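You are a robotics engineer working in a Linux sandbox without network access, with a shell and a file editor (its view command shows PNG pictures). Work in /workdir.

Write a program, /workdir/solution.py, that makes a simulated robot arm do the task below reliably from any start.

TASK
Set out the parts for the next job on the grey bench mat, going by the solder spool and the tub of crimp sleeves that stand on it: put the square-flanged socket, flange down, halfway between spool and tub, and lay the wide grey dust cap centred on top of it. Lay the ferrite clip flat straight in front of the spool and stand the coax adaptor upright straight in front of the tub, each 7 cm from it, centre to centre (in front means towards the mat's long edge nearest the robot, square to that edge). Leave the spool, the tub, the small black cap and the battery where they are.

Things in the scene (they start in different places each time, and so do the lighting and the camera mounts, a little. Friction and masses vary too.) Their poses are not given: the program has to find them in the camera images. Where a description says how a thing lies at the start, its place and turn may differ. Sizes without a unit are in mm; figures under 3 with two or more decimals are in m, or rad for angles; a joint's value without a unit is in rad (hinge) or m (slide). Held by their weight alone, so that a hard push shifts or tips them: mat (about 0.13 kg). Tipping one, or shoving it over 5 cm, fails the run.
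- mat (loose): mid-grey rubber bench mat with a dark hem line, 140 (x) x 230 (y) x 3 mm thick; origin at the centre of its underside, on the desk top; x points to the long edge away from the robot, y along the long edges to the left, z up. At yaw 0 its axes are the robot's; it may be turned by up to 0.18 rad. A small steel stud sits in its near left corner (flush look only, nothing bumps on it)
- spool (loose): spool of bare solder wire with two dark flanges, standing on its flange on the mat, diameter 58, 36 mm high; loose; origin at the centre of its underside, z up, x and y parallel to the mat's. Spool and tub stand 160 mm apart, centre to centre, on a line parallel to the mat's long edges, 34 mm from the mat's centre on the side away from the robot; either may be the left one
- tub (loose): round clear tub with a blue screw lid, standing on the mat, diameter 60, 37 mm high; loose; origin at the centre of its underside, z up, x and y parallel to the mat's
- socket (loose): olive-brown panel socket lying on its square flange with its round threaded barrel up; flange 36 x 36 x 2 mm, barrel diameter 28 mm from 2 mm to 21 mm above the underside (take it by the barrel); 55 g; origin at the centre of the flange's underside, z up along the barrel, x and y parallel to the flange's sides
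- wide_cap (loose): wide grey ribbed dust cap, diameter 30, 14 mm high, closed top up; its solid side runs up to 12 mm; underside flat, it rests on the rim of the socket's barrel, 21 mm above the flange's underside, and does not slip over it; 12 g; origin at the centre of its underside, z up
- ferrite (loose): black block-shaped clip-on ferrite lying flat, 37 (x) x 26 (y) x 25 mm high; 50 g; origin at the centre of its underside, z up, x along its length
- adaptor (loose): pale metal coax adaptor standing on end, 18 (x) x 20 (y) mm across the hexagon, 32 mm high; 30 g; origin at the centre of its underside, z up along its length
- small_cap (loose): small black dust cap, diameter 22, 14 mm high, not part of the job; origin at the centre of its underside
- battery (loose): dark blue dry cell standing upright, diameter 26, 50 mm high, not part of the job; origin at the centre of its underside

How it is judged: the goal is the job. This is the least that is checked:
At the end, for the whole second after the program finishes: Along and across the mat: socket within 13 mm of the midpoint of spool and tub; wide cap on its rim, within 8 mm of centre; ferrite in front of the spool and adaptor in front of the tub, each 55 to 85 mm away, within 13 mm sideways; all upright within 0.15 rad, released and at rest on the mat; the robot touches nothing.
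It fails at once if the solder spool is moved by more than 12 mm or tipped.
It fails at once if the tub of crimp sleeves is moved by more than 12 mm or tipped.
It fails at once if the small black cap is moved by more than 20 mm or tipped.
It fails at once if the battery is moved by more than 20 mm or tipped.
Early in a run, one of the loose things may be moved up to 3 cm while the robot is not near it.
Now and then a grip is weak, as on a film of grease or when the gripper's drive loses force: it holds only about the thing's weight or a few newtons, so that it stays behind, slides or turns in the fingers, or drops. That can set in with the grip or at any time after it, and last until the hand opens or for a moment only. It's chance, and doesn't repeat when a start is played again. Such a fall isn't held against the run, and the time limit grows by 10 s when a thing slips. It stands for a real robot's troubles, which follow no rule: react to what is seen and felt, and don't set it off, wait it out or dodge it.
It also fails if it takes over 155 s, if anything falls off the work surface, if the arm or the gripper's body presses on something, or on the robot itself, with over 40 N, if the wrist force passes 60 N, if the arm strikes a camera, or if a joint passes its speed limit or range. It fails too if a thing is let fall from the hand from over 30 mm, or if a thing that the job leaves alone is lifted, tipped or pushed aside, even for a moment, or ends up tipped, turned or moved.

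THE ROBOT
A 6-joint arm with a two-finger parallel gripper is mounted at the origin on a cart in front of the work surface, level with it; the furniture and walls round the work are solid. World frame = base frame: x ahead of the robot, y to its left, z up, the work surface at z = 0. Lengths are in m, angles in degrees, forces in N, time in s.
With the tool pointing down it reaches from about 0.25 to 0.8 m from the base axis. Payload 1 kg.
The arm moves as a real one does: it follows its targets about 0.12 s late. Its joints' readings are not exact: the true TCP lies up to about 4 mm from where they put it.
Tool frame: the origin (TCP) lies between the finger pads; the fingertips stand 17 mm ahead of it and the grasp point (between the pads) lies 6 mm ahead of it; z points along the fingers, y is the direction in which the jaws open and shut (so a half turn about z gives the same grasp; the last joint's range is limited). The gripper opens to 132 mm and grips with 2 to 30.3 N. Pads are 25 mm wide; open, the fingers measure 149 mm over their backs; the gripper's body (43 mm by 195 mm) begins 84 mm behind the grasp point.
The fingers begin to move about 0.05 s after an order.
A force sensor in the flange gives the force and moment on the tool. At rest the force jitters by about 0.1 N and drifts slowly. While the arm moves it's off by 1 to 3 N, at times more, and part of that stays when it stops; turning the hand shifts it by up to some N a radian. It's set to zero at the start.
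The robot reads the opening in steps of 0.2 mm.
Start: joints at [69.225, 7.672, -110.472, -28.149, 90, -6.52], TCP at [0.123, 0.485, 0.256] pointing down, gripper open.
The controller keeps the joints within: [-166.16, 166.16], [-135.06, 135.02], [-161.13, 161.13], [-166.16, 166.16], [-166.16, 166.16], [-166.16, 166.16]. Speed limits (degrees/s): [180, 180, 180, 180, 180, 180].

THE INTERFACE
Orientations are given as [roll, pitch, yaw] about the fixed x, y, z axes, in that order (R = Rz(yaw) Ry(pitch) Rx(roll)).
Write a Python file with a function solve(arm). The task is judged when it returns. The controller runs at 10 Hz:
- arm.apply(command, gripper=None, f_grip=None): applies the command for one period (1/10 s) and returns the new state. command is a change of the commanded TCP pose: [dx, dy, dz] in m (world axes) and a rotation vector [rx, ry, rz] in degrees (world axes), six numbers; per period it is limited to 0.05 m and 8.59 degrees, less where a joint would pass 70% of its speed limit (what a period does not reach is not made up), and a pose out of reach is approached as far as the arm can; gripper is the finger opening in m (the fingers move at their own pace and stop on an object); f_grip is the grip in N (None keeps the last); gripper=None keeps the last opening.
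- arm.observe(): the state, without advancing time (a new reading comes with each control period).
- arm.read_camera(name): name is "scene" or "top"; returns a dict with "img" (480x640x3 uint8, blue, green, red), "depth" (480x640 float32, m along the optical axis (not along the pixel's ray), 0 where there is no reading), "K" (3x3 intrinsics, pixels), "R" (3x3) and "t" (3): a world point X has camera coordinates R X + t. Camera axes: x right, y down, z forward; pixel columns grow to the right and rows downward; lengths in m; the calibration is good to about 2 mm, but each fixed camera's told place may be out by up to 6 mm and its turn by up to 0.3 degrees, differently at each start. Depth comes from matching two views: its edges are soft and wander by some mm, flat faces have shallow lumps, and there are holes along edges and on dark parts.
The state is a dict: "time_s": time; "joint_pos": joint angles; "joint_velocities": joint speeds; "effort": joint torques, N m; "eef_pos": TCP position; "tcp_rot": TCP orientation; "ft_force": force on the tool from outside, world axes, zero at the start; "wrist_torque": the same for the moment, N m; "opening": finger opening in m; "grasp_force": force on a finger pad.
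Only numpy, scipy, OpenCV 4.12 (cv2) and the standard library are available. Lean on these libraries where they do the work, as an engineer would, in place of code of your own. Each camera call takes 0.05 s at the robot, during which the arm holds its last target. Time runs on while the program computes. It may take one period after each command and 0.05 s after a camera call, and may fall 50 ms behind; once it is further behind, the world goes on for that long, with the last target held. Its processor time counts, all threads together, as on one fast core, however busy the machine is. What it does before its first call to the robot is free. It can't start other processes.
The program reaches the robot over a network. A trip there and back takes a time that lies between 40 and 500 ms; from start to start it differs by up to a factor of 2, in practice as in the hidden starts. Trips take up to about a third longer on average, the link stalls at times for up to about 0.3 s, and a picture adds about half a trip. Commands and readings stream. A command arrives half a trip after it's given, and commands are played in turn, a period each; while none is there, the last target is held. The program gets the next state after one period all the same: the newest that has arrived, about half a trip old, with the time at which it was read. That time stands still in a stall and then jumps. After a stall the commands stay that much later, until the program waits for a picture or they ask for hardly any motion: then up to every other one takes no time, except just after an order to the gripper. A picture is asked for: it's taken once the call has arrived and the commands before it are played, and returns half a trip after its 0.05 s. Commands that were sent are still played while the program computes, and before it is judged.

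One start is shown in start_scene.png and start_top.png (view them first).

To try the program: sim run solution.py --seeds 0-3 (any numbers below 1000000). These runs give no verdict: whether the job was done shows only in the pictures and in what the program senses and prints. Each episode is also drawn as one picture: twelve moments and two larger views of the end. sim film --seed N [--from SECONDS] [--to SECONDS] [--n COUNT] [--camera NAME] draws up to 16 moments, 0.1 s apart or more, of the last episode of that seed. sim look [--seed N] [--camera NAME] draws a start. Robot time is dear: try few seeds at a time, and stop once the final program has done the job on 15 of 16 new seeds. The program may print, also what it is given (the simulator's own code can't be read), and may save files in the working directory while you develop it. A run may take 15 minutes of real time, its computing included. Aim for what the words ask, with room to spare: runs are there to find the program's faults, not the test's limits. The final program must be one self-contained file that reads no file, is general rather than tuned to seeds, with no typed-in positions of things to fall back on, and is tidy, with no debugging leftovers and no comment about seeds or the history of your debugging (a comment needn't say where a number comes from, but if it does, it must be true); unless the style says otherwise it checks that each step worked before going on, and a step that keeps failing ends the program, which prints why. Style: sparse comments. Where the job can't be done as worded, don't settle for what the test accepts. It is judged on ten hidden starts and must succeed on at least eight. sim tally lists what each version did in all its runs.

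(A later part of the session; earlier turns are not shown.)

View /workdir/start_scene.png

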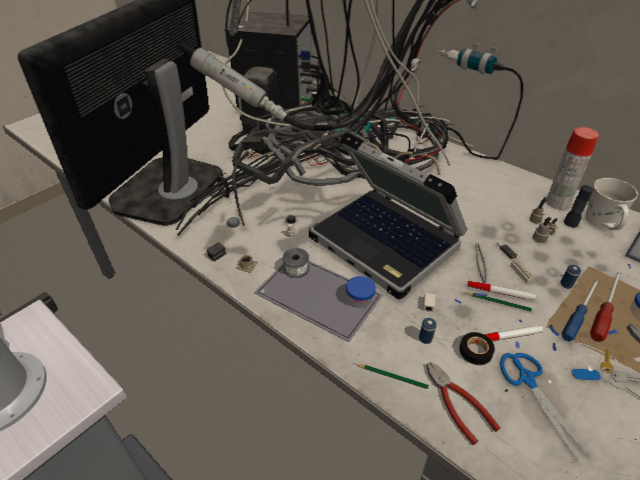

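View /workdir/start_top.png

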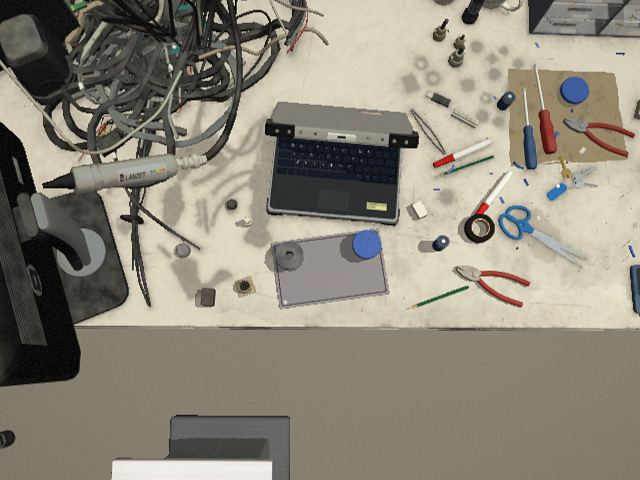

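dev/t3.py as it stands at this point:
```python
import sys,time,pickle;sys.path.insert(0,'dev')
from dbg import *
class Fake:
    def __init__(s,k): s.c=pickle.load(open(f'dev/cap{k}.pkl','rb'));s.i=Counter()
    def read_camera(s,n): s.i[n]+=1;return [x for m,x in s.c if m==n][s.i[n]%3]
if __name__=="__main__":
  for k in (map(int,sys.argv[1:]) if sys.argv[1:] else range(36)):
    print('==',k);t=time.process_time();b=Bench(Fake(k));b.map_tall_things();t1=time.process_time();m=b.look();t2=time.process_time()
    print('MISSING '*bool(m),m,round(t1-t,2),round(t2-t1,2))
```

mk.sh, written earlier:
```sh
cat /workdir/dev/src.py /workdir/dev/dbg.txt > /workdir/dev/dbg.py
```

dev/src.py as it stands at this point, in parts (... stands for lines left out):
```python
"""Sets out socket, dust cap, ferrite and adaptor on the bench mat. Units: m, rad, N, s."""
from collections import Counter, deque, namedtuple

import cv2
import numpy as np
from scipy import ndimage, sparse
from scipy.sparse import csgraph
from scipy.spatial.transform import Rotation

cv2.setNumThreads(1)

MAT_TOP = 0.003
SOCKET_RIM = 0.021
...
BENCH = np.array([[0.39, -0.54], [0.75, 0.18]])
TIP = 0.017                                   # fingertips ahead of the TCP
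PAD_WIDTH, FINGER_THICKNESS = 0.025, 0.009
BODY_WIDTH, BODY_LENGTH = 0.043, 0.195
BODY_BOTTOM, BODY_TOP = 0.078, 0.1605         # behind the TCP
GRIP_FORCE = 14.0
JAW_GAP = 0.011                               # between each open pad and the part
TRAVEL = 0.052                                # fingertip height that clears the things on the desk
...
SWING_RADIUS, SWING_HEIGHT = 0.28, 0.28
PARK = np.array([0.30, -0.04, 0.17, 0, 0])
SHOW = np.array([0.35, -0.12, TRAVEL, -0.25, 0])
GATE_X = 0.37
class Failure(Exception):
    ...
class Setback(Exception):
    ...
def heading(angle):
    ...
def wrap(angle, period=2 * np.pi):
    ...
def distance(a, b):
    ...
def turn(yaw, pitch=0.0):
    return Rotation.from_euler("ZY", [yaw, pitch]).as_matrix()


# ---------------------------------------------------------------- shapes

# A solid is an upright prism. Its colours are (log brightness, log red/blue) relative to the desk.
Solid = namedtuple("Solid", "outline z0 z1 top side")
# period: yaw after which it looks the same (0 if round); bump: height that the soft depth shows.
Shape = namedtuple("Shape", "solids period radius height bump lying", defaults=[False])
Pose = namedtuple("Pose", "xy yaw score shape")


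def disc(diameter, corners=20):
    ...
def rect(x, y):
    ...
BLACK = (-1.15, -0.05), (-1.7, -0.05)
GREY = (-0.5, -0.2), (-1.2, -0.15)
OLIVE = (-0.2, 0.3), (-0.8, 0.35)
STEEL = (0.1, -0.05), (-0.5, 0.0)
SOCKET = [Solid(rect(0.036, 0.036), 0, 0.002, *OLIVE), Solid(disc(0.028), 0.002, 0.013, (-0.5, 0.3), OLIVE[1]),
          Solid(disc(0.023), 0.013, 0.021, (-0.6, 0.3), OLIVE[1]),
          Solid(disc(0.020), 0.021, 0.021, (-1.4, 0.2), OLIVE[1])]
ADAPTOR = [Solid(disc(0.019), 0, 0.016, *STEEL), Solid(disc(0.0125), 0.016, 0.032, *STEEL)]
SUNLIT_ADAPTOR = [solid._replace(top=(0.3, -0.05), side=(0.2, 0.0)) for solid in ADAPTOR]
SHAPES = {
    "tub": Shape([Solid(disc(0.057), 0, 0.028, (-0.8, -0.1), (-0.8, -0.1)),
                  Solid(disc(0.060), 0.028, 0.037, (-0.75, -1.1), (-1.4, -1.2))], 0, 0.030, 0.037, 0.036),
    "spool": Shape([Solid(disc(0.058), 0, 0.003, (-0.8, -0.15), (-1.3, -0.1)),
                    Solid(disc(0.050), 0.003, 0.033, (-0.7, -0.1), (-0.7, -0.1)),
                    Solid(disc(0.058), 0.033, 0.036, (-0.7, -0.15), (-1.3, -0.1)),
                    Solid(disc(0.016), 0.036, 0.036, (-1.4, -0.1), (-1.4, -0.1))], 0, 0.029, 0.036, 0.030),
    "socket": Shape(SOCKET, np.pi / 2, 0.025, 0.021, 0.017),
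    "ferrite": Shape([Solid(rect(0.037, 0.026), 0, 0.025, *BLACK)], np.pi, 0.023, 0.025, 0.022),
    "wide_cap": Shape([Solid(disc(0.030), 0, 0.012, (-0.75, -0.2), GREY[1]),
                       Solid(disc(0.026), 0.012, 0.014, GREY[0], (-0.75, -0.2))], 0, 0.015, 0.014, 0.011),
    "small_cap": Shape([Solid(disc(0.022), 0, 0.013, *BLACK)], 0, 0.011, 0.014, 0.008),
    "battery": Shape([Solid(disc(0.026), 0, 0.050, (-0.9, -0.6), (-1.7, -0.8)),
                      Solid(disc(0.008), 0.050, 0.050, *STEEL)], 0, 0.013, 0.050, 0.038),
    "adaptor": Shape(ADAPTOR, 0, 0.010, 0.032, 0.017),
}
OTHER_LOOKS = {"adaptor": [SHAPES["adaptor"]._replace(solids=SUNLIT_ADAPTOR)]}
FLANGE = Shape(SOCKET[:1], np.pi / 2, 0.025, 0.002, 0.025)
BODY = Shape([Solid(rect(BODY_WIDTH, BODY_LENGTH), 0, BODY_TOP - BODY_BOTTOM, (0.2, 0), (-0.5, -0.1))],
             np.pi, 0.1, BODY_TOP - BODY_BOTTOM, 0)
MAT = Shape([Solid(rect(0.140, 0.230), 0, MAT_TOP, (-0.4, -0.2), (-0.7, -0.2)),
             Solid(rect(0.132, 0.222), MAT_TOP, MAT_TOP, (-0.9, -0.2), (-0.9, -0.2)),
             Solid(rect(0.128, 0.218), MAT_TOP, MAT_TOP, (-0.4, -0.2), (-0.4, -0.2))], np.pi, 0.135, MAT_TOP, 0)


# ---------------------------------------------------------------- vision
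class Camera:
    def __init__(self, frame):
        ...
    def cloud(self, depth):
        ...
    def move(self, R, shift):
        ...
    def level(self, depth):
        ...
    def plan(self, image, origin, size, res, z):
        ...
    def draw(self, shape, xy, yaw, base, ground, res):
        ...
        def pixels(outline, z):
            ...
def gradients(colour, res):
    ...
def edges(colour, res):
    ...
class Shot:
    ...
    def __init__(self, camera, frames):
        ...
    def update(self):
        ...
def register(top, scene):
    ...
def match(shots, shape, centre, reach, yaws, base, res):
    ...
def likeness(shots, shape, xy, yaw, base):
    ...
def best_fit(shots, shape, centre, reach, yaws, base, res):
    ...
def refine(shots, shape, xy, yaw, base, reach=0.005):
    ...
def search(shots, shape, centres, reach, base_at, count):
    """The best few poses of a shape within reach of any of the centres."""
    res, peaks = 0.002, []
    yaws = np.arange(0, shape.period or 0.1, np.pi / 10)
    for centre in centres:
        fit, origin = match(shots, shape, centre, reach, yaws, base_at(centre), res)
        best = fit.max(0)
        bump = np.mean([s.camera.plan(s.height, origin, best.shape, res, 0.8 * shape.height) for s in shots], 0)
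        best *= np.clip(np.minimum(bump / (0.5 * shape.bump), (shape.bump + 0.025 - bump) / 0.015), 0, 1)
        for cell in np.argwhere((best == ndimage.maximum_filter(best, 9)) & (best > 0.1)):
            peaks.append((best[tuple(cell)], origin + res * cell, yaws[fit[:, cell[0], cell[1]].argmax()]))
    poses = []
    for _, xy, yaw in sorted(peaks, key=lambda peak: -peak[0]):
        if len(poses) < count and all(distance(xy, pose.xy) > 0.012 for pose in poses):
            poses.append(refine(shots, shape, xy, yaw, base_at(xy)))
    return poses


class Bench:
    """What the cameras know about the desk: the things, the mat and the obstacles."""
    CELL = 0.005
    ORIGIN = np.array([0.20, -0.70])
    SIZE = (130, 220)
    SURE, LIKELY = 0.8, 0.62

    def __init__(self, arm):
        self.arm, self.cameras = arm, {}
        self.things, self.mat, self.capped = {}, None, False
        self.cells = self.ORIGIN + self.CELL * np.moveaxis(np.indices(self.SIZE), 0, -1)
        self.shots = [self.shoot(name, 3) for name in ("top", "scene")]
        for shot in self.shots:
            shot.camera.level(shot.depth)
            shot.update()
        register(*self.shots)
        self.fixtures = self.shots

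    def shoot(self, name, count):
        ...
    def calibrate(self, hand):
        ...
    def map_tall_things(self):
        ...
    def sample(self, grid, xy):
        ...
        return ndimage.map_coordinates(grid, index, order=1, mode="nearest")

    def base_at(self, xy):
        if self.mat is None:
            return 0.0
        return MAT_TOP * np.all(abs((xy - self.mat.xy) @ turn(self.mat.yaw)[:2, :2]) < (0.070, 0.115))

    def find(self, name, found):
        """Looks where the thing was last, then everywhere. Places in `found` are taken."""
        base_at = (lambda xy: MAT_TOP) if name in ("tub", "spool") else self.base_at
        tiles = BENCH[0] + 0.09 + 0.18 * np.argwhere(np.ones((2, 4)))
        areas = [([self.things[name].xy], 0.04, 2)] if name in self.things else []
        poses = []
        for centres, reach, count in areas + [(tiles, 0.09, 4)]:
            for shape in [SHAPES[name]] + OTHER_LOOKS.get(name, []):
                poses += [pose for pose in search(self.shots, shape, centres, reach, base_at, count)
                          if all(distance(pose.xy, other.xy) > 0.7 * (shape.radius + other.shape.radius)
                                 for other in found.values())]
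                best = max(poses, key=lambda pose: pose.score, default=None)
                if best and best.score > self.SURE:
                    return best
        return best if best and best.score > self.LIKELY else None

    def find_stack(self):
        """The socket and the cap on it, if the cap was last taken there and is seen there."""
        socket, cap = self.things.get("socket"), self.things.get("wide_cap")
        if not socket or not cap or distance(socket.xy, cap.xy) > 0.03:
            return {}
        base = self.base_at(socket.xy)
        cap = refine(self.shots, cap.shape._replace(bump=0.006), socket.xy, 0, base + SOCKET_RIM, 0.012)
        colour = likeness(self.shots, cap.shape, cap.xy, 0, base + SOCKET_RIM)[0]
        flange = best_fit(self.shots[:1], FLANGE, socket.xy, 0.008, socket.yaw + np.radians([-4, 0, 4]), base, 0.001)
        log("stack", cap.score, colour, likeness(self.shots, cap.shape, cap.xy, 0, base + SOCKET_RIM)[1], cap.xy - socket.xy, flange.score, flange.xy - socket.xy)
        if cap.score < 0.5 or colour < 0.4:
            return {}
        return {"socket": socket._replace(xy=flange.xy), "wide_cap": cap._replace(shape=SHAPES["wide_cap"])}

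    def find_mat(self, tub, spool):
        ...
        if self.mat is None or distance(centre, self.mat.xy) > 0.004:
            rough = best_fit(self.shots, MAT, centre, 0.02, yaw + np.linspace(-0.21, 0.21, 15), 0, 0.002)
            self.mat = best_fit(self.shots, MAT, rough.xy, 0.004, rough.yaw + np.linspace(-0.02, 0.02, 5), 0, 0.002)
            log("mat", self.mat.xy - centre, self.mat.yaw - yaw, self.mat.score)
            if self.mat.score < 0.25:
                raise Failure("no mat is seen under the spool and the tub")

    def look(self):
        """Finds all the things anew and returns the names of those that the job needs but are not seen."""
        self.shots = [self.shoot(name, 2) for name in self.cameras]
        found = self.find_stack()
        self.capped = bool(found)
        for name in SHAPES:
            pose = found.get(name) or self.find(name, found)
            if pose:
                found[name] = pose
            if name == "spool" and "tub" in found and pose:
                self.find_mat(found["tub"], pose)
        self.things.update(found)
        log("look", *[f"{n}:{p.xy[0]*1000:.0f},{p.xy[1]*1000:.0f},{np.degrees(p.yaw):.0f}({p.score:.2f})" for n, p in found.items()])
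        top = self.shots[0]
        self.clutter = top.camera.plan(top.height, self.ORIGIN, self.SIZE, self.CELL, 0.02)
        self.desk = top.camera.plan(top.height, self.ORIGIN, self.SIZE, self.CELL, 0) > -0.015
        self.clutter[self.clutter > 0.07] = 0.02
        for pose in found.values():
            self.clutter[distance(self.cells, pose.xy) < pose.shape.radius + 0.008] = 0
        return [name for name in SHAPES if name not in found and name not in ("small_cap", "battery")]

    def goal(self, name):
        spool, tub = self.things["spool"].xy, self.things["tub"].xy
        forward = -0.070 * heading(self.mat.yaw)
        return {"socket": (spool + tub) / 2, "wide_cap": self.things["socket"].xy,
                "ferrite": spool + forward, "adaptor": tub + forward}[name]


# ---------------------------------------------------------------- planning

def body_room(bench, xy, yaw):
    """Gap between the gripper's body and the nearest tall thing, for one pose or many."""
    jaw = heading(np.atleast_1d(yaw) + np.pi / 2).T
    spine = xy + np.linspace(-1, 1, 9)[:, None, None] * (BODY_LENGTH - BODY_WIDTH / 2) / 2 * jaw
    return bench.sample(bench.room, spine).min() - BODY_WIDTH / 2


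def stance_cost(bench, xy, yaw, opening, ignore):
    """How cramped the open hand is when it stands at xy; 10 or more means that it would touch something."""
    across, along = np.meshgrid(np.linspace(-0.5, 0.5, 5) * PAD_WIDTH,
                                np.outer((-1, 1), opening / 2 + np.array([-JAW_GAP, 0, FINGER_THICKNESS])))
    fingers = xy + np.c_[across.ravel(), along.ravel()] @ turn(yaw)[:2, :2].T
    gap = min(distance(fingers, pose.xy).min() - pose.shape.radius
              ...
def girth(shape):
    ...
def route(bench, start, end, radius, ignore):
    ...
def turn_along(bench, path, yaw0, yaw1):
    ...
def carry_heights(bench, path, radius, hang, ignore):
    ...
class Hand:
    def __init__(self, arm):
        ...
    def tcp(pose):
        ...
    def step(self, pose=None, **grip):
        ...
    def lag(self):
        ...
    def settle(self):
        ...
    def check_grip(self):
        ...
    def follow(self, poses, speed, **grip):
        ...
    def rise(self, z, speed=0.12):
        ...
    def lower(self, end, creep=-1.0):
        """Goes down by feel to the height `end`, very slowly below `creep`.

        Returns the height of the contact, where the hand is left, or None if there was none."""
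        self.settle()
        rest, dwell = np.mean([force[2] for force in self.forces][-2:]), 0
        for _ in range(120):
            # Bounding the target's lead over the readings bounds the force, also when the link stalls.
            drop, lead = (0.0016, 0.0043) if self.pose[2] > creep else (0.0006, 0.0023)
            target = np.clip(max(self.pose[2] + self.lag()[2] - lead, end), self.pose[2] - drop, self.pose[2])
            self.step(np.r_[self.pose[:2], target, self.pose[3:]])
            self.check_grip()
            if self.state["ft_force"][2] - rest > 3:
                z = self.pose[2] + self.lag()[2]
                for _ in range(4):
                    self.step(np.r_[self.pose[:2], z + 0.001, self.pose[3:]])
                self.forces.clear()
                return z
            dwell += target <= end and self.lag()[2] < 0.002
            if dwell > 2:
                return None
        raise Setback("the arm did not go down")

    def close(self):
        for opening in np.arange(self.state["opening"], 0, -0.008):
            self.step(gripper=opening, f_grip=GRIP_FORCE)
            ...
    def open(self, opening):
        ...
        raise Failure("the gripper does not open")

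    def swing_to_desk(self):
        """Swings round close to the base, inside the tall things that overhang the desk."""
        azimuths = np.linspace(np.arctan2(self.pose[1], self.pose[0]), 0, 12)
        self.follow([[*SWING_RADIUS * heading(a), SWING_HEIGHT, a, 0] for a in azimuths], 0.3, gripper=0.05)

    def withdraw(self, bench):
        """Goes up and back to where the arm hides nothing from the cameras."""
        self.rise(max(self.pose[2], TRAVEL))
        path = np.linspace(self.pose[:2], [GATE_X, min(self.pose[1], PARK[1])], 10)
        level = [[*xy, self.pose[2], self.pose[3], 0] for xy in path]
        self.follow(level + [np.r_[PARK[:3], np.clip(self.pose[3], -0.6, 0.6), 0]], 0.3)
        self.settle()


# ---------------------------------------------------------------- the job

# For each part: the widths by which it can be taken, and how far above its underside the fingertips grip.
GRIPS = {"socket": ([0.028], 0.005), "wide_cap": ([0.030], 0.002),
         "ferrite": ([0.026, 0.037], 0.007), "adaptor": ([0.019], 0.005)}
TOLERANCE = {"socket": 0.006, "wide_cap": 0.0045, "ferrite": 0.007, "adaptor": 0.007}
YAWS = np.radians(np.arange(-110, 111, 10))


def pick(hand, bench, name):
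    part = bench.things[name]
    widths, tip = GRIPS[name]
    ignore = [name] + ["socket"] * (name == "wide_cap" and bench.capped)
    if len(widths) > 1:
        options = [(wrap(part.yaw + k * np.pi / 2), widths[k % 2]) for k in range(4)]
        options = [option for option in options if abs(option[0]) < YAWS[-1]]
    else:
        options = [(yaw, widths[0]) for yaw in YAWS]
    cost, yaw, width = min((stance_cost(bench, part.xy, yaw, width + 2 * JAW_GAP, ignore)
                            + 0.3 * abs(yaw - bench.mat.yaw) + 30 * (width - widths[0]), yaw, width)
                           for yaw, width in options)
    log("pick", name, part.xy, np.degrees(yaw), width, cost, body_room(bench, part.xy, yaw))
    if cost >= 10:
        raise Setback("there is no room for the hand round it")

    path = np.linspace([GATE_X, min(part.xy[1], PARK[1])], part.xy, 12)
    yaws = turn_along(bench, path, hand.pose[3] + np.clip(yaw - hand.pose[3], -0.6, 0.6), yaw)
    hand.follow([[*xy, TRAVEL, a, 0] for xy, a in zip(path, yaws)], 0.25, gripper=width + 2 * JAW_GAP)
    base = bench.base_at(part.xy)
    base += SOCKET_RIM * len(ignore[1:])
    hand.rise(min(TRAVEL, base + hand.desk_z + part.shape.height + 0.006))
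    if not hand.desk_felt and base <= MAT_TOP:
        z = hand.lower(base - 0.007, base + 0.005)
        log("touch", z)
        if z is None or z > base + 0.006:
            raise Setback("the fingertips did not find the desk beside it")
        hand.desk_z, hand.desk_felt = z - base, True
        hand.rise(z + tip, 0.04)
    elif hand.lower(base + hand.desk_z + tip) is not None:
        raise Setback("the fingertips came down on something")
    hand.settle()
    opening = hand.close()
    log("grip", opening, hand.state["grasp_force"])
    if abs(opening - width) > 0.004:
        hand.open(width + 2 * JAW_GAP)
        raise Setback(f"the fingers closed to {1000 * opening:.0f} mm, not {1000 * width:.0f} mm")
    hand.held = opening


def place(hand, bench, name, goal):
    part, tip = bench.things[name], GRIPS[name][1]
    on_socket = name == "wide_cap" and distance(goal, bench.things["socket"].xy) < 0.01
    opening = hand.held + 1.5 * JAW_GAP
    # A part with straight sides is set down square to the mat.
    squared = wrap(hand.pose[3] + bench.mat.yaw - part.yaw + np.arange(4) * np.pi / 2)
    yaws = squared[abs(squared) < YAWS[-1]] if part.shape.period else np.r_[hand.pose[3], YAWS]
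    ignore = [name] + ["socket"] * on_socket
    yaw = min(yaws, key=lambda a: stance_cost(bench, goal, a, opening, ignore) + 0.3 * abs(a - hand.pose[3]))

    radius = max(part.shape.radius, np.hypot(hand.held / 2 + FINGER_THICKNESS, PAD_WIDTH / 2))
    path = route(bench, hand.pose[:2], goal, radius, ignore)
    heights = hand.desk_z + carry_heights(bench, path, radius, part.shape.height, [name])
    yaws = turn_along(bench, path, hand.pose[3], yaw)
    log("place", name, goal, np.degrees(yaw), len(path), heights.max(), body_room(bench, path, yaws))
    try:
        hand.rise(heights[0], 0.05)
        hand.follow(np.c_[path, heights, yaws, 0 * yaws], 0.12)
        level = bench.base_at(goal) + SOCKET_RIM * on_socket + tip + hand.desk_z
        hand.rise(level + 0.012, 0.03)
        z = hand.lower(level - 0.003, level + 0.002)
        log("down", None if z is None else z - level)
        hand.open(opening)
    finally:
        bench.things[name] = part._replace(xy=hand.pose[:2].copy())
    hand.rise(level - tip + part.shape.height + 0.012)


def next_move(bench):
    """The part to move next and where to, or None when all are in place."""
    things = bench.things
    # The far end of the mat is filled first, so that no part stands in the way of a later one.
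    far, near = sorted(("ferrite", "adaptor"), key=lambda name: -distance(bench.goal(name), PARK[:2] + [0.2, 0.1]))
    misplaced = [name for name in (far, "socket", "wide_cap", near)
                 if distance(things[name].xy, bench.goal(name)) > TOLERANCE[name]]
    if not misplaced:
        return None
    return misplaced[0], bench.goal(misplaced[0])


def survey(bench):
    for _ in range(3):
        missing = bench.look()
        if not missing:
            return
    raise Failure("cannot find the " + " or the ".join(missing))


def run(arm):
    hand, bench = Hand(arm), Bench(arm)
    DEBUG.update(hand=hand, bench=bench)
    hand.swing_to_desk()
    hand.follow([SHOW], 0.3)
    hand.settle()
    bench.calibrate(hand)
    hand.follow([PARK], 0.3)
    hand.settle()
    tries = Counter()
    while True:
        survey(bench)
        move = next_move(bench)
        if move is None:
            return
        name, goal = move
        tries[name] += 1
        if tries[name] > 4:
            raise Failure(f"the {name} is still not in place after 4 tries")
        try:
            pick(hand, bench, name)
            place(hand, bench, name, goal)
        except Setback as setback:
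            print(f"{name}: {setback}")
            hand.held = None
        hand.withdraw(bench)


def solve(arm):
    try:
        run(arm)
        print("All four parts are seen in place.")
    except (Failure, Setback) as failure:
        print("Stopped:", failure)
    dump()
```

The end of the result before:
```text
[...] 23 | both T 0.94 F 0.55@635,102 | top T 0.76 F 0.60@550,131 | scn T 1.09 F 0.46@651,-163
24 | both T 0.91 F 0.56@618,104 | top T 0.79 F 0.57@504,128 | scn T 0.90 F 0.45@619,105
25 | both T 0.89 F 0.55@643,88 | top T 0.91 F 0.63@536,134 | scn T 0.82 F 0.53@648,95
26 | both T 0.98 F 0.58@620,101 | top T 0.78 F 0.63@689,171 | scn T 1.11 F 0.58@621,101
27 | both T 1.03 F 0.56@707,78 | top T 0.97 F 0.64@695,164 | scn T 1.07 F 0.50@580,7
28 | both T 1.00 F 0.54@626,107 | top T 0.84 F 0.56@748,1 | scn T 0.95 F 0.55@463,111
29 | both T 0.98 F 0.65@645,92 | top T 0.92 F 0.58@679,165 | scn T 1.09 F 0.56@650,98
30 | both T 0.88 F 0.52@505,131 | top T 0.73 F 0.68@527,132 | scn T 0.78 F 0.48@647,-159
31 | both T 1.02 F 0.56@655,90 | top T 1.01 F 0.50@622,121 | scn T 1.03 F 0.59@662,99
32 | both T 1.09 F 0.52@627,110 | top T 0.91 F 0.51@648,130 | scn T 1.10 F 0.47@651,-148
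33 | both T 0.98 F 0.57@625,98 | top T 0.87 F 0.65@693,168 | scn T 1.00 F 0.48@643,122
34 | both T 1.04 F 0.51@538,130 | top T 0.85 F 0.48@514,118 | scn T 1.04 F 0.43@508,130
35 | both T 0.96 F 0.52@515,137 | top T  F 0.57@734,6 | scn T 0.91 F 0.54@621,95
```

```bash
cd /workdir; python - <<'E'
s=open('dev/src.py').read()
def between(a,b,new):
    global s
    i=s.index(a);j=s.index(b,i) if b else len(s);s=s[:i]+new+s[j:]
s=s.replace('''OTHER_LOOKS = {"adaptor": [SHAPES["adaptor"]._replace(solids=SUNLIT_ADAPTOR)]}
''','''OTHER_LOOKS = {"adaptor": [SHAPES["adaptor"]._replace(solids=SUNLIT_ADAPTOR)]}
TOPPLED = {"adaptor": [Shape(ADAPTOR, 2 * np.pi, 0.019, 0.018, 0.011, True)]}
PARTS, BYSTANDERS = ("socket", "ferrite", "wide_cap", "adaptor"), ("small_cap", "battery")
''')
s=s.replace('''    SURE, LIKELY = 0.8, 0.62
''','''    TILES = BENCH[0] + 0.09 + 0.18 * np.argwhere(np.ones((2, 4)))
    SURE, LIKELY = 0.8, 0.62
''')
s=s.replace('''        self.things, self.mat, self.capped = {}, None, False
''','''        self.things, self.mat, self.capped = {}, None, False
        self.handled, self.parts_centre = set(), None
''')
between('    def find(self','    def find_stack','''    def candidates(self, name, shots, shapes, centres, reach, count):
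        base_at = (lambda xy: MAT_TOP) if name in ("tub", "spool") else self.base_at
        return [pose for shape in shapes for pose in search(shots, shape, centres, reach, base_at, count)]

    def find(self, name, found):
        """Poses of a thing on places not yet taken: near its last place if it is clearly there, or else anywhere."""
        shapes, poses = [SHAPES[name]] + OTHER_LOOKS.get(name, []), []
        if name in self.things:
            toppled = TOPPLED.get(name, []) if name in self.handled else []
            poses = self.candidates(name, self.shots, shapes + toppled, [self.things[name].xy], 0.06, 2)
            if toppled: log("cands", *[f"{p.shape.lying}:{p.xy[0]*1000:.0f},{p.xy[1]*1000:.0f},{np.degrees(p.yaw):.0f}({p.score:.2f})" for p in poses])
        if not best_free(poses, found, self.SURE):
            poses += self.candidates(name, self.shots, shapes, self.TILES, 0.09, 6)
        return poses

    def weigh_doubtful(self, name, poses):
        """Further evidence for a part that is half hidden or badly lit; it must be near where parts have been."""
        def stands_alone(pose):
            ring = pose.xy + disc(2 * pose.shape.radius + 0.024) - self.ORIGIN
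            return np.percentile(self.relief[tuple(np.rint(ring / self.CELL).astype(int).T)], 75) < 0.008

        def plausible(pose):
            last = self.things.get(name)
            return distance(pose.xy, self.parts_centre) < 0.25 or last and distance(pose.xy, last.xy) < 0.1

        # The scene camera sees under cables, which add to the height that is seen.
        covered = SHAPES[name]._replace(bump=SHAPES[name].bump + 0.005)
        aslant = self.candidates(name, self.shots[1:], [covered], self.TILES, 0.09, 8)
        return ([pose._replace(score=pose.score + 0.15 * stands_alone(pose)) for pose in poses if plausible(pose)]
                + [pose._replace(score=pose.score - 0.1) for pose in aslant if plausible(pose)])

''')
s=s.replace('''class Bench:''','''def best_free(poses, taken, least):
    """The best of the poses that scores at least `least` and overlaps none of those taken, if there is one."""
    free = [pose for pose in poses if pose.score >= least and all(
        distance(pose.xy, other.xy) > 0.7 * (pose.shape.radius + other.shape.radius) for other in taken.values())]
    return max(free, key=lambda pose: pose.score, default=None)


class Bench:''')
between('    def look(self','    def goal(','''    def look(self):
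        """Finds all the things anew and returns the names of those that the job needs but are not seen."""
        self.shots = [self.shoot(name, 2) for name in self.cameras]
        top = self.shots[0]
        self.relief = top.camera.plan(top.height, self.ORIGIN, self.SIZE, self.CELL, 0.02)
        self.desk = top.camera.plan(top.height, self.ORIGIN, self.SIZE, self.CELL, 0) > -0.015
        found = self.find_stack()
        self.capped = bool(found)
        for name in ("tub", "spool"):
            pose = best_free(self.find(name, found), found, self.LIKELY)
            if not pose:
                return [name]
            found[name] = pose
        self.find_mat(found["tub"], found["spool"])

        # Things that are clearly seen claim their places before the doubtful ones are weighed.
        doubtful = {}
        for name in [name for name in PARTS + BYSTANDERS if name not in found]:
            poses = self.find(name, found)
            if pose := best_free(poses, found, self.SURE):
                found[name] = pose
            else:
                doubtful[name] = poses
        if self.parts_centre is None:
            self.parts_centre = np.mean([found[name].xy for name in PARTS if name in found] or [self.mat.xy], 0)
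        for name, poses in doubtful.items():
            if pose := best_free(self.weigh_doubtful(name, poses) if name in PARTS else poses, found, self.LIKELY):
                found[name] = pose
        self.things.update(found)
        log("look", *[f"{n}{'LYING'*p.shape.lying}:{p.xy[0]*1000:.0f},{p.xy[1]*1000:.0f},{np.degrees(p.yaw):.0f}({p.score:.2f})" for n, p in found.items()], *doubtful)

        # What hangs high above the desk hides it, and counts as low clutter.
        self.clutter = np.where(self.relief > 0.07, 0.02, self.relief)
        for pose in found.values():
            self.clutter[distance(self.cells, pose.xy) < pose.shape.radius + 0.008] = 0
        return [name for name in PARTS if name not in found]

''')
between('''            if self.state["ft_force"][2] - rest > 3:''','''            dwell +=''','''            if self.state["ft_force"][2] - rest > 3:
                z, pressing = self.pose[2] + self.lag()[2], self.state["ft_force"][2]
                self.step(np.r_[self.pose[:2], z + (0.0012 if self.held else 0.003), self.pose[3:]])
                for _ in range(4):
                    self.step()
                    pressing = max(pressing, self.state["ft_force"][2])
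                self.settle()
                rest = self.state["ft_force"][2]
                self.forces.clear()
                # A force that stays when the hand backs off is the sensor's own error.
                if pressing - rest > 2:
                    return z
                log("false contact")
''')
between('# For each part: the widths',None,'''# For each part: the widths by which it can be taken, and how far above its underside the fingertips grip.
GRIPS = {"socket": ([0.028], 0.005), "wide_cap": ([0.030], 0.002),
         "ferrite": ([0.026, 0.037], 0.007), "adaptor": ([0.019], 0.004)}
TOLERANCE = {"socket": 0.007, "wide_cap": 0.0045, "ferrite": 0.007, "adaptor": 0.007}
YAWS = np.radians(np.arange(-110, 111, 10))
MAX_TRIES = 5


def usable(yaws):
    return [yaw for yaw in wrap(yaws) if abs(yaw) < YAWS[-1]]


def approach(hand, bench, xy, yaw, opening):
    path = np.linspace([GATE_X, min(xy[1], PARK[1])], xy, 12)
    yaws = turn_along(bench, path, hand.pose[3] + np.clip(yaw - hand.pose[3], -0.6, 0.6), yaw)
    hand.follow([[*point, TRAVEL, a, 0] for point, a in zip(path, yaws)], 0.25, gripper=opening)


def grip(hand, width):
    for _ in range(3):
        opening = hand.close()
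        log("grip", opening, hand.state["grasp_force"])
        fits = -0.004 < opening - width < 0.003
        if fits and hand.state["grasp_force"] > GRIP_FORCE / 2:
            hand.held = opening
            return
        hand.open(width + 2 * JAW_GAP)
        if not fits:
            raise Setback(f"the fingers closed to {1000 * opening:.0f} mm, not {1000 * width:.0f} mm")
    raise Setback("the grip stays weak")


def set_down(hand, level):
    """Lowers the held part by feel, expecting it to land with the fingertips at `level`, and lets go."""
    z = hand.lower(level - 0.003, level + 0.002)
    log("down", None if z is None else z - level)
    hand.open(hand.state["opening"] + 1.5 * JAW_GAP)


def pick(hand, bench, name):
    part, (widths, tip) = bench.things[name], GRIPS[name]
    on_socket = name == "wide_cap" and bench.capped
    options = [(yaw, widths[0]) for yaw in YAWS]
    if part.shape.lying or len(widths) > 1:
        options = [(yaw, width) for k, width in enumerate(widths)
                   for yaw in usable(part.yaw + k * np.pi / 2 + np.array([0, np.pi]))]
    ignore = [name, "socket"] if on_socket else [name]
    cost, yaw, width = min((stance_cost(bench, part.xy, yaw, width + 2 * JAW_GAP, ignore)
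                            + 0.3 * abs(yaw - bench.mat.yaw) + 30 * (width - widths[0]), yaw, width)
                           for yaw, width in options)
    log("pick", name, part.xy, np.degrees(yaw), width, cost, body_room(bench, part.xy, yaw))
    if cost >= 10:
        raise Setback("there is no room for the hand round it")

    approach(hand, bench, part.xy, yaw, width + 2 * JAW_GAP)
    base = bench.base_at(part.xy) + SOCKET_RIM * on_socket
    hand.rise(min(TRAVEL, base + hand.desk_z + part.shape.height + 0.006))
    if not hand.desk_felt:
        z = hand.lower(base - 0.007, base + 0.004)
        log("touch", z)
        if z is None or z > base + 0.006:
            raise Setback("the fingertips did not find the desk beside it")
        hand.desk_z, hand.desk_felt = z - base, True
        hand.rise(z + tip, 0.04)
    elif (z := hand.lower(base + hand.desk_z + tip)) is not None and z > base + hand.desk_z + tip + 0.003:
        raise Setback("the fingertips came down on something")
    hand.settle()
    grip(hand, width)


def place(hand, bench, name, goal):
    part, tip = bench.things[name], GRIPS[name][1]
    on_socket = name == "wide_cap" and distance(goal, bench.things["socket"].xy) < 0.01
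    # A part with straight sides is set down square to the mat, a toppled one along it.
    square = hand.pose[3] + bench.mat.yaw - part.yaw + np.arange(4) * np.pi / 2
    yaws = usable(square[1::2] if part.shape.lying else square) if part.shape.period else [hand.pose[3], *YAWS]
    ignore = [name, "socket"] if on_socket else [name]
    yaw = min(yaws, key=lambda a: stance_cost(bench, goal, a, hand.held + 1.5 * JAW_GAP, ignore)
              + 0.3 * abs(a - hand.pose[3]))

    radius = max(part.shape.radius, np.hypot(hand.held / 2 + FINGER_THICKNESS, PAD_WIDTH / 2))
    path = route(bench, hand.pose[:2], goal, radius, ignore)
    heights = hand.desk_z + carry_heights(bench, path, radius, part.shape.height, [name])
    yaws = turn_along(bench, path, hand.pose[3], yaw)
    log("place", name, goal, np.degrees(yaw), len(path), heights.max(), body_room(bench, path, yaws))
    hand.rise(heights[0], 0.05)
    hand.follow(np.c_[path, heights, yaws, 0 * yaws], 0.12)
    set_down(hand, bench.base_at(goal) + SOCKET_RIM * on_socket + tip + hand.desk_z)


def stand_up(hand, bench, name, goal):
    """Takes a toppled part with the hand leaning one way, and sets it down with the hand leaning the other."""
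    part, width = bench.things[name], GRIPS[name][0][0]
    axis, floor = heading(part.yaw), bench.base_at(part.xy) + hand.desk_z
    yaw = wrap(part.yaw + np.pi / 2, np.pi) - np.pi / 2
    lean = np.pi / 4 * np.sign(axis @ heading(yaw))
    # The fingertips stay this far from the part's side and foot, so that the pads' corners clear the mat.
    from_side, from_foot = 0.0105, 0.013
    xy = part.xy + (from_foot - SHAPES[name].height / 2) * axis
    approach(hand, bench, xy, yaw, width + 2 * JAW_GAP)
    hand.follow([[*xy, TRAVEL, yaw, lean], [*xy, floor + 0.032, yaw, lean]], 0.08)
    if (z := hand.lower(floor + from_side)) is not None and z > floor + from_side + 0.003:
        raise Setback("the fingertips came down on something")
    grip(hand, width)
    hand.rise(floor + 0.03, 0.05)
    hand.follow([[*(goal - (from_side - width / 2) * axis), floor + 0.03, yaw, -lean]], 0.05)
    set_down(hand, floor + from_foot)


def recover(hand, bench):
    """Puts down whatever is still between the fingers."""
    hand.held = None
    for _ in range(4):
        hand.step()
    if hand.state["opening"] > 0.005 and hand.state["grasp_force"] > 0.5:
        hand.held = hand.state["opening"]
        with suppress(Setback):
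            set_down(hand, bench.base_at(hand.pose[:2]) + hand.desk_z + 0.007)
        hand.held = None


def spare_place(bench, name):
    """The nearest clear spot that is off all the goals."""
    gap = ndimage.distance_transform_edt(bench.desk & (ndimage.median_filter(bench.clutter, 3) < 0.01)) * bench.CELL
    for xy in [bench.goal(part) for part in PARTS] + [pose.xy for pose in bench.things.values()]:
        gap = np.minimum(gap, distance(bench.cells, xy) - 0.03)
    off_hem = abs((bench.cells - bench.mat.xy) @ turn(bench.mat.yaw)[:2, :2]) - (0.070, 0.115)
    clear = (gap > 0.035) & (bench.room > 0.12) & (abs(off_hem.max(2)) > 0.025) & (distance(bench.cells, 0) < 0.7)
    if not clear.any():
        raise Failure(f"there is nowhere to put the {name} aside")
    return min(bench.cells[clear], key=lambda xy: distance(xy, bench.things[name].xy))


def next_move(bench):
    """The part to move next and where to, or None when all are in place."""
    things = bench.things
    todo = [name for name in PARTS if things[name].shape.lying or name == "wide_cap" and not bench.capped
            or distance(things[name].xy, bench.goal(name)) > TOLERANCE[name]]
    if not todo:
        return None
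    if "socket" in todo:
        if bench.capped:
            return "wide_cap", spare_place(bench, "wide_cap")
        todo.remove("wide_cap")

    def blockers(name):
        return [other for other in PARTS if other != name and (name, other) != ("wide_cap", "socket")
                and distance(things[other].xy, bench.goal(name)) < 0.05]

    # The place at the mat's entry is filled last, as it is on the way to the others.
    entry = min(("ferrite", "adaptor"), key=lambda name: distance(bench.goal(name), bench.parts_centre))
    todo.sort(key=lambda name: (name == entry, distance(things[name].xy, bench.mat.xy)))
    for name in todo:
        if not blockers(name):
            return name, bench.goal(name)
    name = blockers(todo[0])[0]
    return name, spare_place(bench, name)


def survey(bench):
    for _ in range(3):
        missing = bench.look()
        if not missing:
            return
    raise Failure("cannot find the " + " or the ".join(missing))


def move(hand, bench, name, goal):
    part = bench.things[name]
    along_mat = abs(wrap(part.yaw - bench.mat.yaw - np.pi / 2, np.pi)) < 0.35
    try:
        if part.shape.lying and along_mat and distance(part.xy, bench.goal(name)) < 0.015:
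            stand_up(hand, bench, name, goal)
        else:
            pick(hand, bench, name)
            place(hand, bench, name, goal)
    except Setback as setback:
        print(f"{name}: {setback}")
        recover(hand, bench)
    if distance(hand.pose[:2], PARK[:2]) > 0.1:
        bench.things[name] = part._replace(xy=hand.pose[:2].copy())
        bench.handled.add(name)
    hand.withdraw()


def run(arm):
    hand, bench = Hand(arm), Bench(arm)
    DEBUG.update(hand=hand, bench=bench)
    hand.swing_to_desk()
    hand.follow([SHOW], 0.3)
    hand.settle()
    bench.calibrate(hand)
    hand.follow([PARK], 0.3)
    hand.settle()
    tries = Counter()
    while True:
        survey(bench)
        hook(hand, bench)
        step = next_move(bench)
        if step is None:
            return
        name, goal = step
        tries[name] += 1
        if tries[name] > MAX_TRIES:
            raise Failure(f"the {name} is still not in place after {MAX_TRIES} tries")
        move(hand, bench, name, goal)


def solve(arm):
    try:
        run(arm)
        print("All four parts are seen in place.")
    except (Failure, Setback) as failure:
        print("Stopped:", failure)
    finally: dump()
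''')
s=s.replace("def withdraw(self, bench):","def withdraw(self):").replace("import cv2\n","from contextlib import suppress\n\nimport cv2\n",1).replace("namedtuple\n\nfrom contextlib","namedtuple\nfrom contextlib")
s=s.replace("self.rise(max(self.pose[2], TRAVEL))","self.rise(max(self.pose[2] + 0.02, TRAVEL))")
open('dev/src.py','w').write(s)
E
echo "def hook(hand,bench): pass" >> dev/dbg.txt
sh dev/mk.sh; for r in "0 1 2 3 4 5 6 7 8" "9 10 11 12 13 14 15 16 17" "18 19 20 21 22 23 24 25 26" "27 28 29 30 31 32 33 34 35"; do (OMP_NUM_THREADS=1 python dev/t3.py $r > "dev/o_${r%% *}.txt" 2>&1 &) ; done; sleep 75; cat dev/o_0.txt dev/o_9.txt dev/o_18.txt dev/o_27.txt | grep -E "==|look|MISS|Err" | paste - - | cut -d' ' -f2,6-
```

```text
0	 socket:575,-52,24(0.92) ferrite:492,58,30(0.98) wide_cap:488,-42,0(1.05) small_cap:646,-85,0(1.04) battery:583,-514,0(0.88) adaptor:574,126,0(0.73) adaptor
1	 socket:471,-70,66(0.98) ferrite:539,16,39(1.05) wide_cap:560,-84,0(1.09) adaptor:450,37,0(1.00) small_cap:641,-88,0(1.09) battery:584,-459,0(0.98)
2	 socket:458,50,39(0.92) ferrite:545,98,165(0.91) wide_cap:473,-12,0(1.06) adaptor:596,-107,0(0.83) small_cap:682,-27,0(1.13) battery:602,-454,0(0.99)
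3	 socket:532,98,12(0.83) ferrite:573,-50,27(1.09) wide_cap:486,9,0(1.11) adaptor:484,-60,0(1.01) small_cap:632,-94,0(1.08) battery:570,-467,0(0.98)
4	 socket:483,-131,36(1.00) ferrite:540,-91,0(0.98) wide_cap:487,23,0(1.05) adaptor:592,-24,0(1.03) small_cap:678,-62,0(1.07) battery:590,-476,0(0.73) battery
5	 socket:569,-80,72(1.05) ferrite:489,-52,12(1.01) wide_cap:589,-8,0(0.96) adaptor:456,43,0(1.04) small_cap:637,-66,0(1.00) battery:573,-485,0(0.93)
6	 socket:461,-144,48(0.99) ferrite:567,-12,24(0.98) wide_cap:499,98,0(0.92) adaptor:578,-129,0(1.05) small_cap:656,-57,0(1.07) battery:590,-474,0(0.80)
7	 socket:577,6,39(0.94) ferrite:472,22,159(1.05) wide_cap:457,87,0(1.04) adaptor:566,-99,0(1.06) small_cap:639,-56,0(1.05) battery:599,-490,0(0.90)
8	 socket:492,-39,75(0.94) ferrite:455,97,150(0.98) wide_cap:447,-87,0(0.98) adaptor:576,-7,0(1.06) small_cap:666,-97,0(1.01) battery:606,-501,0(0.87)
9	 socket:538,-15,0(0.99) ferrite:461,17,45(1.11) wide_cap:491,-73,0(1.10) adaptor:669,-54,0(1.07) battery:555,-466,0(1.03) small_cap:475,166,0(0.72) small_cap
10	 socket:464,-77,66(0.92) ferrite:447,97,12(0.84) wide_cap:544,-58,0(0.92) adaptor:529,62,0(0.96) small_cap:610,-63,0(0.94) battery:566,-504,0(0.76) battery
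11	 socket:446,32,12(0.88) ferrite:562,-79,168(1.01) wide_cap:455,-82,0(1.05) adaptor:535,1,0(0.92) small_cap:638,-89,0(1.10) battery:576,-488,0(0.96)
12	 socket:460,-110,6(1.04) ferrite:592,-36,135(0.96) wide_cap:485,79,0(0.95) adaptor:588,65,0(1.03) small_cap:650,-79,0(1.00) battery:580,-462,0(1.04)
13	 socket:588,-17,15(0.95) ferrite:485,-77,0(1.00) wide_cap:473,85,0(0.91) adaptor:575,-77,0(1.01) small_cap:645,-72,0(1.05) battery:548,-485,0(0.89)
14	 ferrite:547,17,18(0.87) wide_cap:469,-15,0(1.02) adaptor:454,-66,0(0.95) small_cap:681,-26,0(0.99) battery:606,-483,0(0.86) socket:510,112,9(0.82) socket
15	 socket:508,-106,78(0.99) ferrite:458,40,33(0.94) wide_cap:446,-51,0(1.01) adaptor:574,-8,0(1.05) small_cap:669,-31,0(1.01) battery:596,-475,0(0.85)
16	 socket:457,91,30(0.92) ferrite:654,-28,150(1.11) wide_cap:458,-15,0(1.06) adaptor:520,-55,0(0.98) small_cap:729,-75,0(1.08) battery:584,-503,0(1.01)
17	 socket:501,-4,-6(0.90) ferrite:464,-65,39(1.02) wide_cap:445,21,0(1.06) adaptor:655,-56,0(1.05) small_cap:722,29,0(1.11) battery:579,-493,0(0.89)
18	 socket:561,79,30(0.90) ferrite:450,-25,24(0.99) wide_cap:454,85,0(1.05) adaptor:524,-9,0(1.02) small_cap:658,-30,0(1.04) battery:599,-441,0(0.84)
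19	 socket:518,-130,3(0.98) ferrite:546,103,45(0.89) wide_cap:458,75,0(1.03) adaptor:443,-50,0(1.00) small_cap:632,-59,0(1.07) battery:570,-444,0(1.01)
20	 ferrite:457,25,18(0.85) wide_cap:454,-90,0(0.92) small_cap:635,-91,0(1.11) socket:552,-95,21(0.91) adaptor:592,-195,0(0.67) battery:589,-479,0(0.66) socket adaptor battery
21	 socket:571,40,72(0.87) ferrite:553,-77,168(0.99) wide_cap:474,46,0(1.09) adaptor:461,-53,0(0.99) small_cap:618,-100,0(1.10) battery:575,-502,0(0.95)
22	 socket:532,72,75(0.98) ferrite:578,19,33(0.96) wide_cap:488,-68,0(1.04) adaptor:440,-4,0(1.02) small_cap:640,-92,0(1.04) battery:560,-447,0(0.87)
23	 socket:481,29,9(0.89) ferrite:467,-68,33(0.97) wide_cap:595,13,0(0.95) adaptor:550,-48,0(0.94) small_cap:663,-46,0(1.08) battery:562,-480,0(0.81)
24	 socket:493,-129,48(1.04) ferrite:457,23,147(1.15) wide_cap:461,-59,0(1.05) adaptor:544,-86,0(0.91) small_cap:671,-41,0(1.12) battery:550,-452,0(0.89)
25	 socket:588,-23,9(0.88) ferrite:439,-69,168(1.02) wide_cap:455,12,0(1.05) adaptor:571,68,0(0.89) small_cap:674,-86,0(1.10) battery:598,-483,0(0.76) battery
26	 socket:583,-44,0(0.98) ferrite:445,82,36(1.03) wide_cap:552,104,0(0.95) adaptor:470,-62,0(0.98) small_cap:650,-95,0(1.08) battery:589,-468,0(0.88)
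27	 socket:500,-29,39(0.95) ferrite:623,8,36(1.06) wide_cap:461,86,0(1.01) adaptor:564,-13,0(1.03) small_cap:659,-59,0(1.12) battery:701,-533,0(0.95)
28	 socket:597,-30,57(0.93) ferrite:447,-39,165(0.98) wide_cap:605,28,0(0.95) adaptor:498,49,0(1.00) small_cap:650,-27,0(1.03) battery:551,-439,0(0.89)
29	 socket:484,-33,39(0.95) ferrite:461,29,9(0.95) wide_cap:645,-33,0(1.01) adaptor:571,33,0(0.98) small_cap:700,-67,0(1.04) battery:587,-461,0(0.89)
30	 socket:622,-6,27(0.86) ferrite:551,84,9(0.88) wide_cap:435,-10,0(1.01) adaptor:452,48,0(0.88) small_cap:663,-105,0(1.09) battery:569,-492,0(0.94)
31	 socket:472,-161,78(0.92) ferrite:530,-4,36(0.98) wide_cap:456,-65,0(1.09) adaptor:652,-45,0(1.02) small_cap:700,-75,0(1.09) battery:596,-494,0(0.82)
32	 socket:451,-49,81(1.05) ferrite:454,-110,9(1.06) wide_cap:563,35,0(1.06) adaptor:500,-12,0(1.09) small_cap:652,-45,0(1.12) battery:591,-467,0(0.95)
33	 socket:549,34,30(0.90) wide_cap:439,-50,0(1.06) adaptor:597,-3,0(0.98) small_cap:670,-87,0(1.04) battery:606,-510,0(0.90) ferrite:477,94,117(0.92) ferrite
34	 socket:454,82,18(0.85) ferrite:527,-3,150(0.92) wide_cap:443,-108,0(1.06) adaptor:511,-75,0(1.04) small_cap:662,-107,0(0.99) battery:560,-500,0(0.72) battery
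35	 socket:446,91,78(0.87) ferrite:523,97,42(0.84) wide_cap:600,-38,0(1.06) adaptor:450,-3,0(0.96) small_cap:666,-87,0(1.03) battery:588,-446,0(0.88)
```

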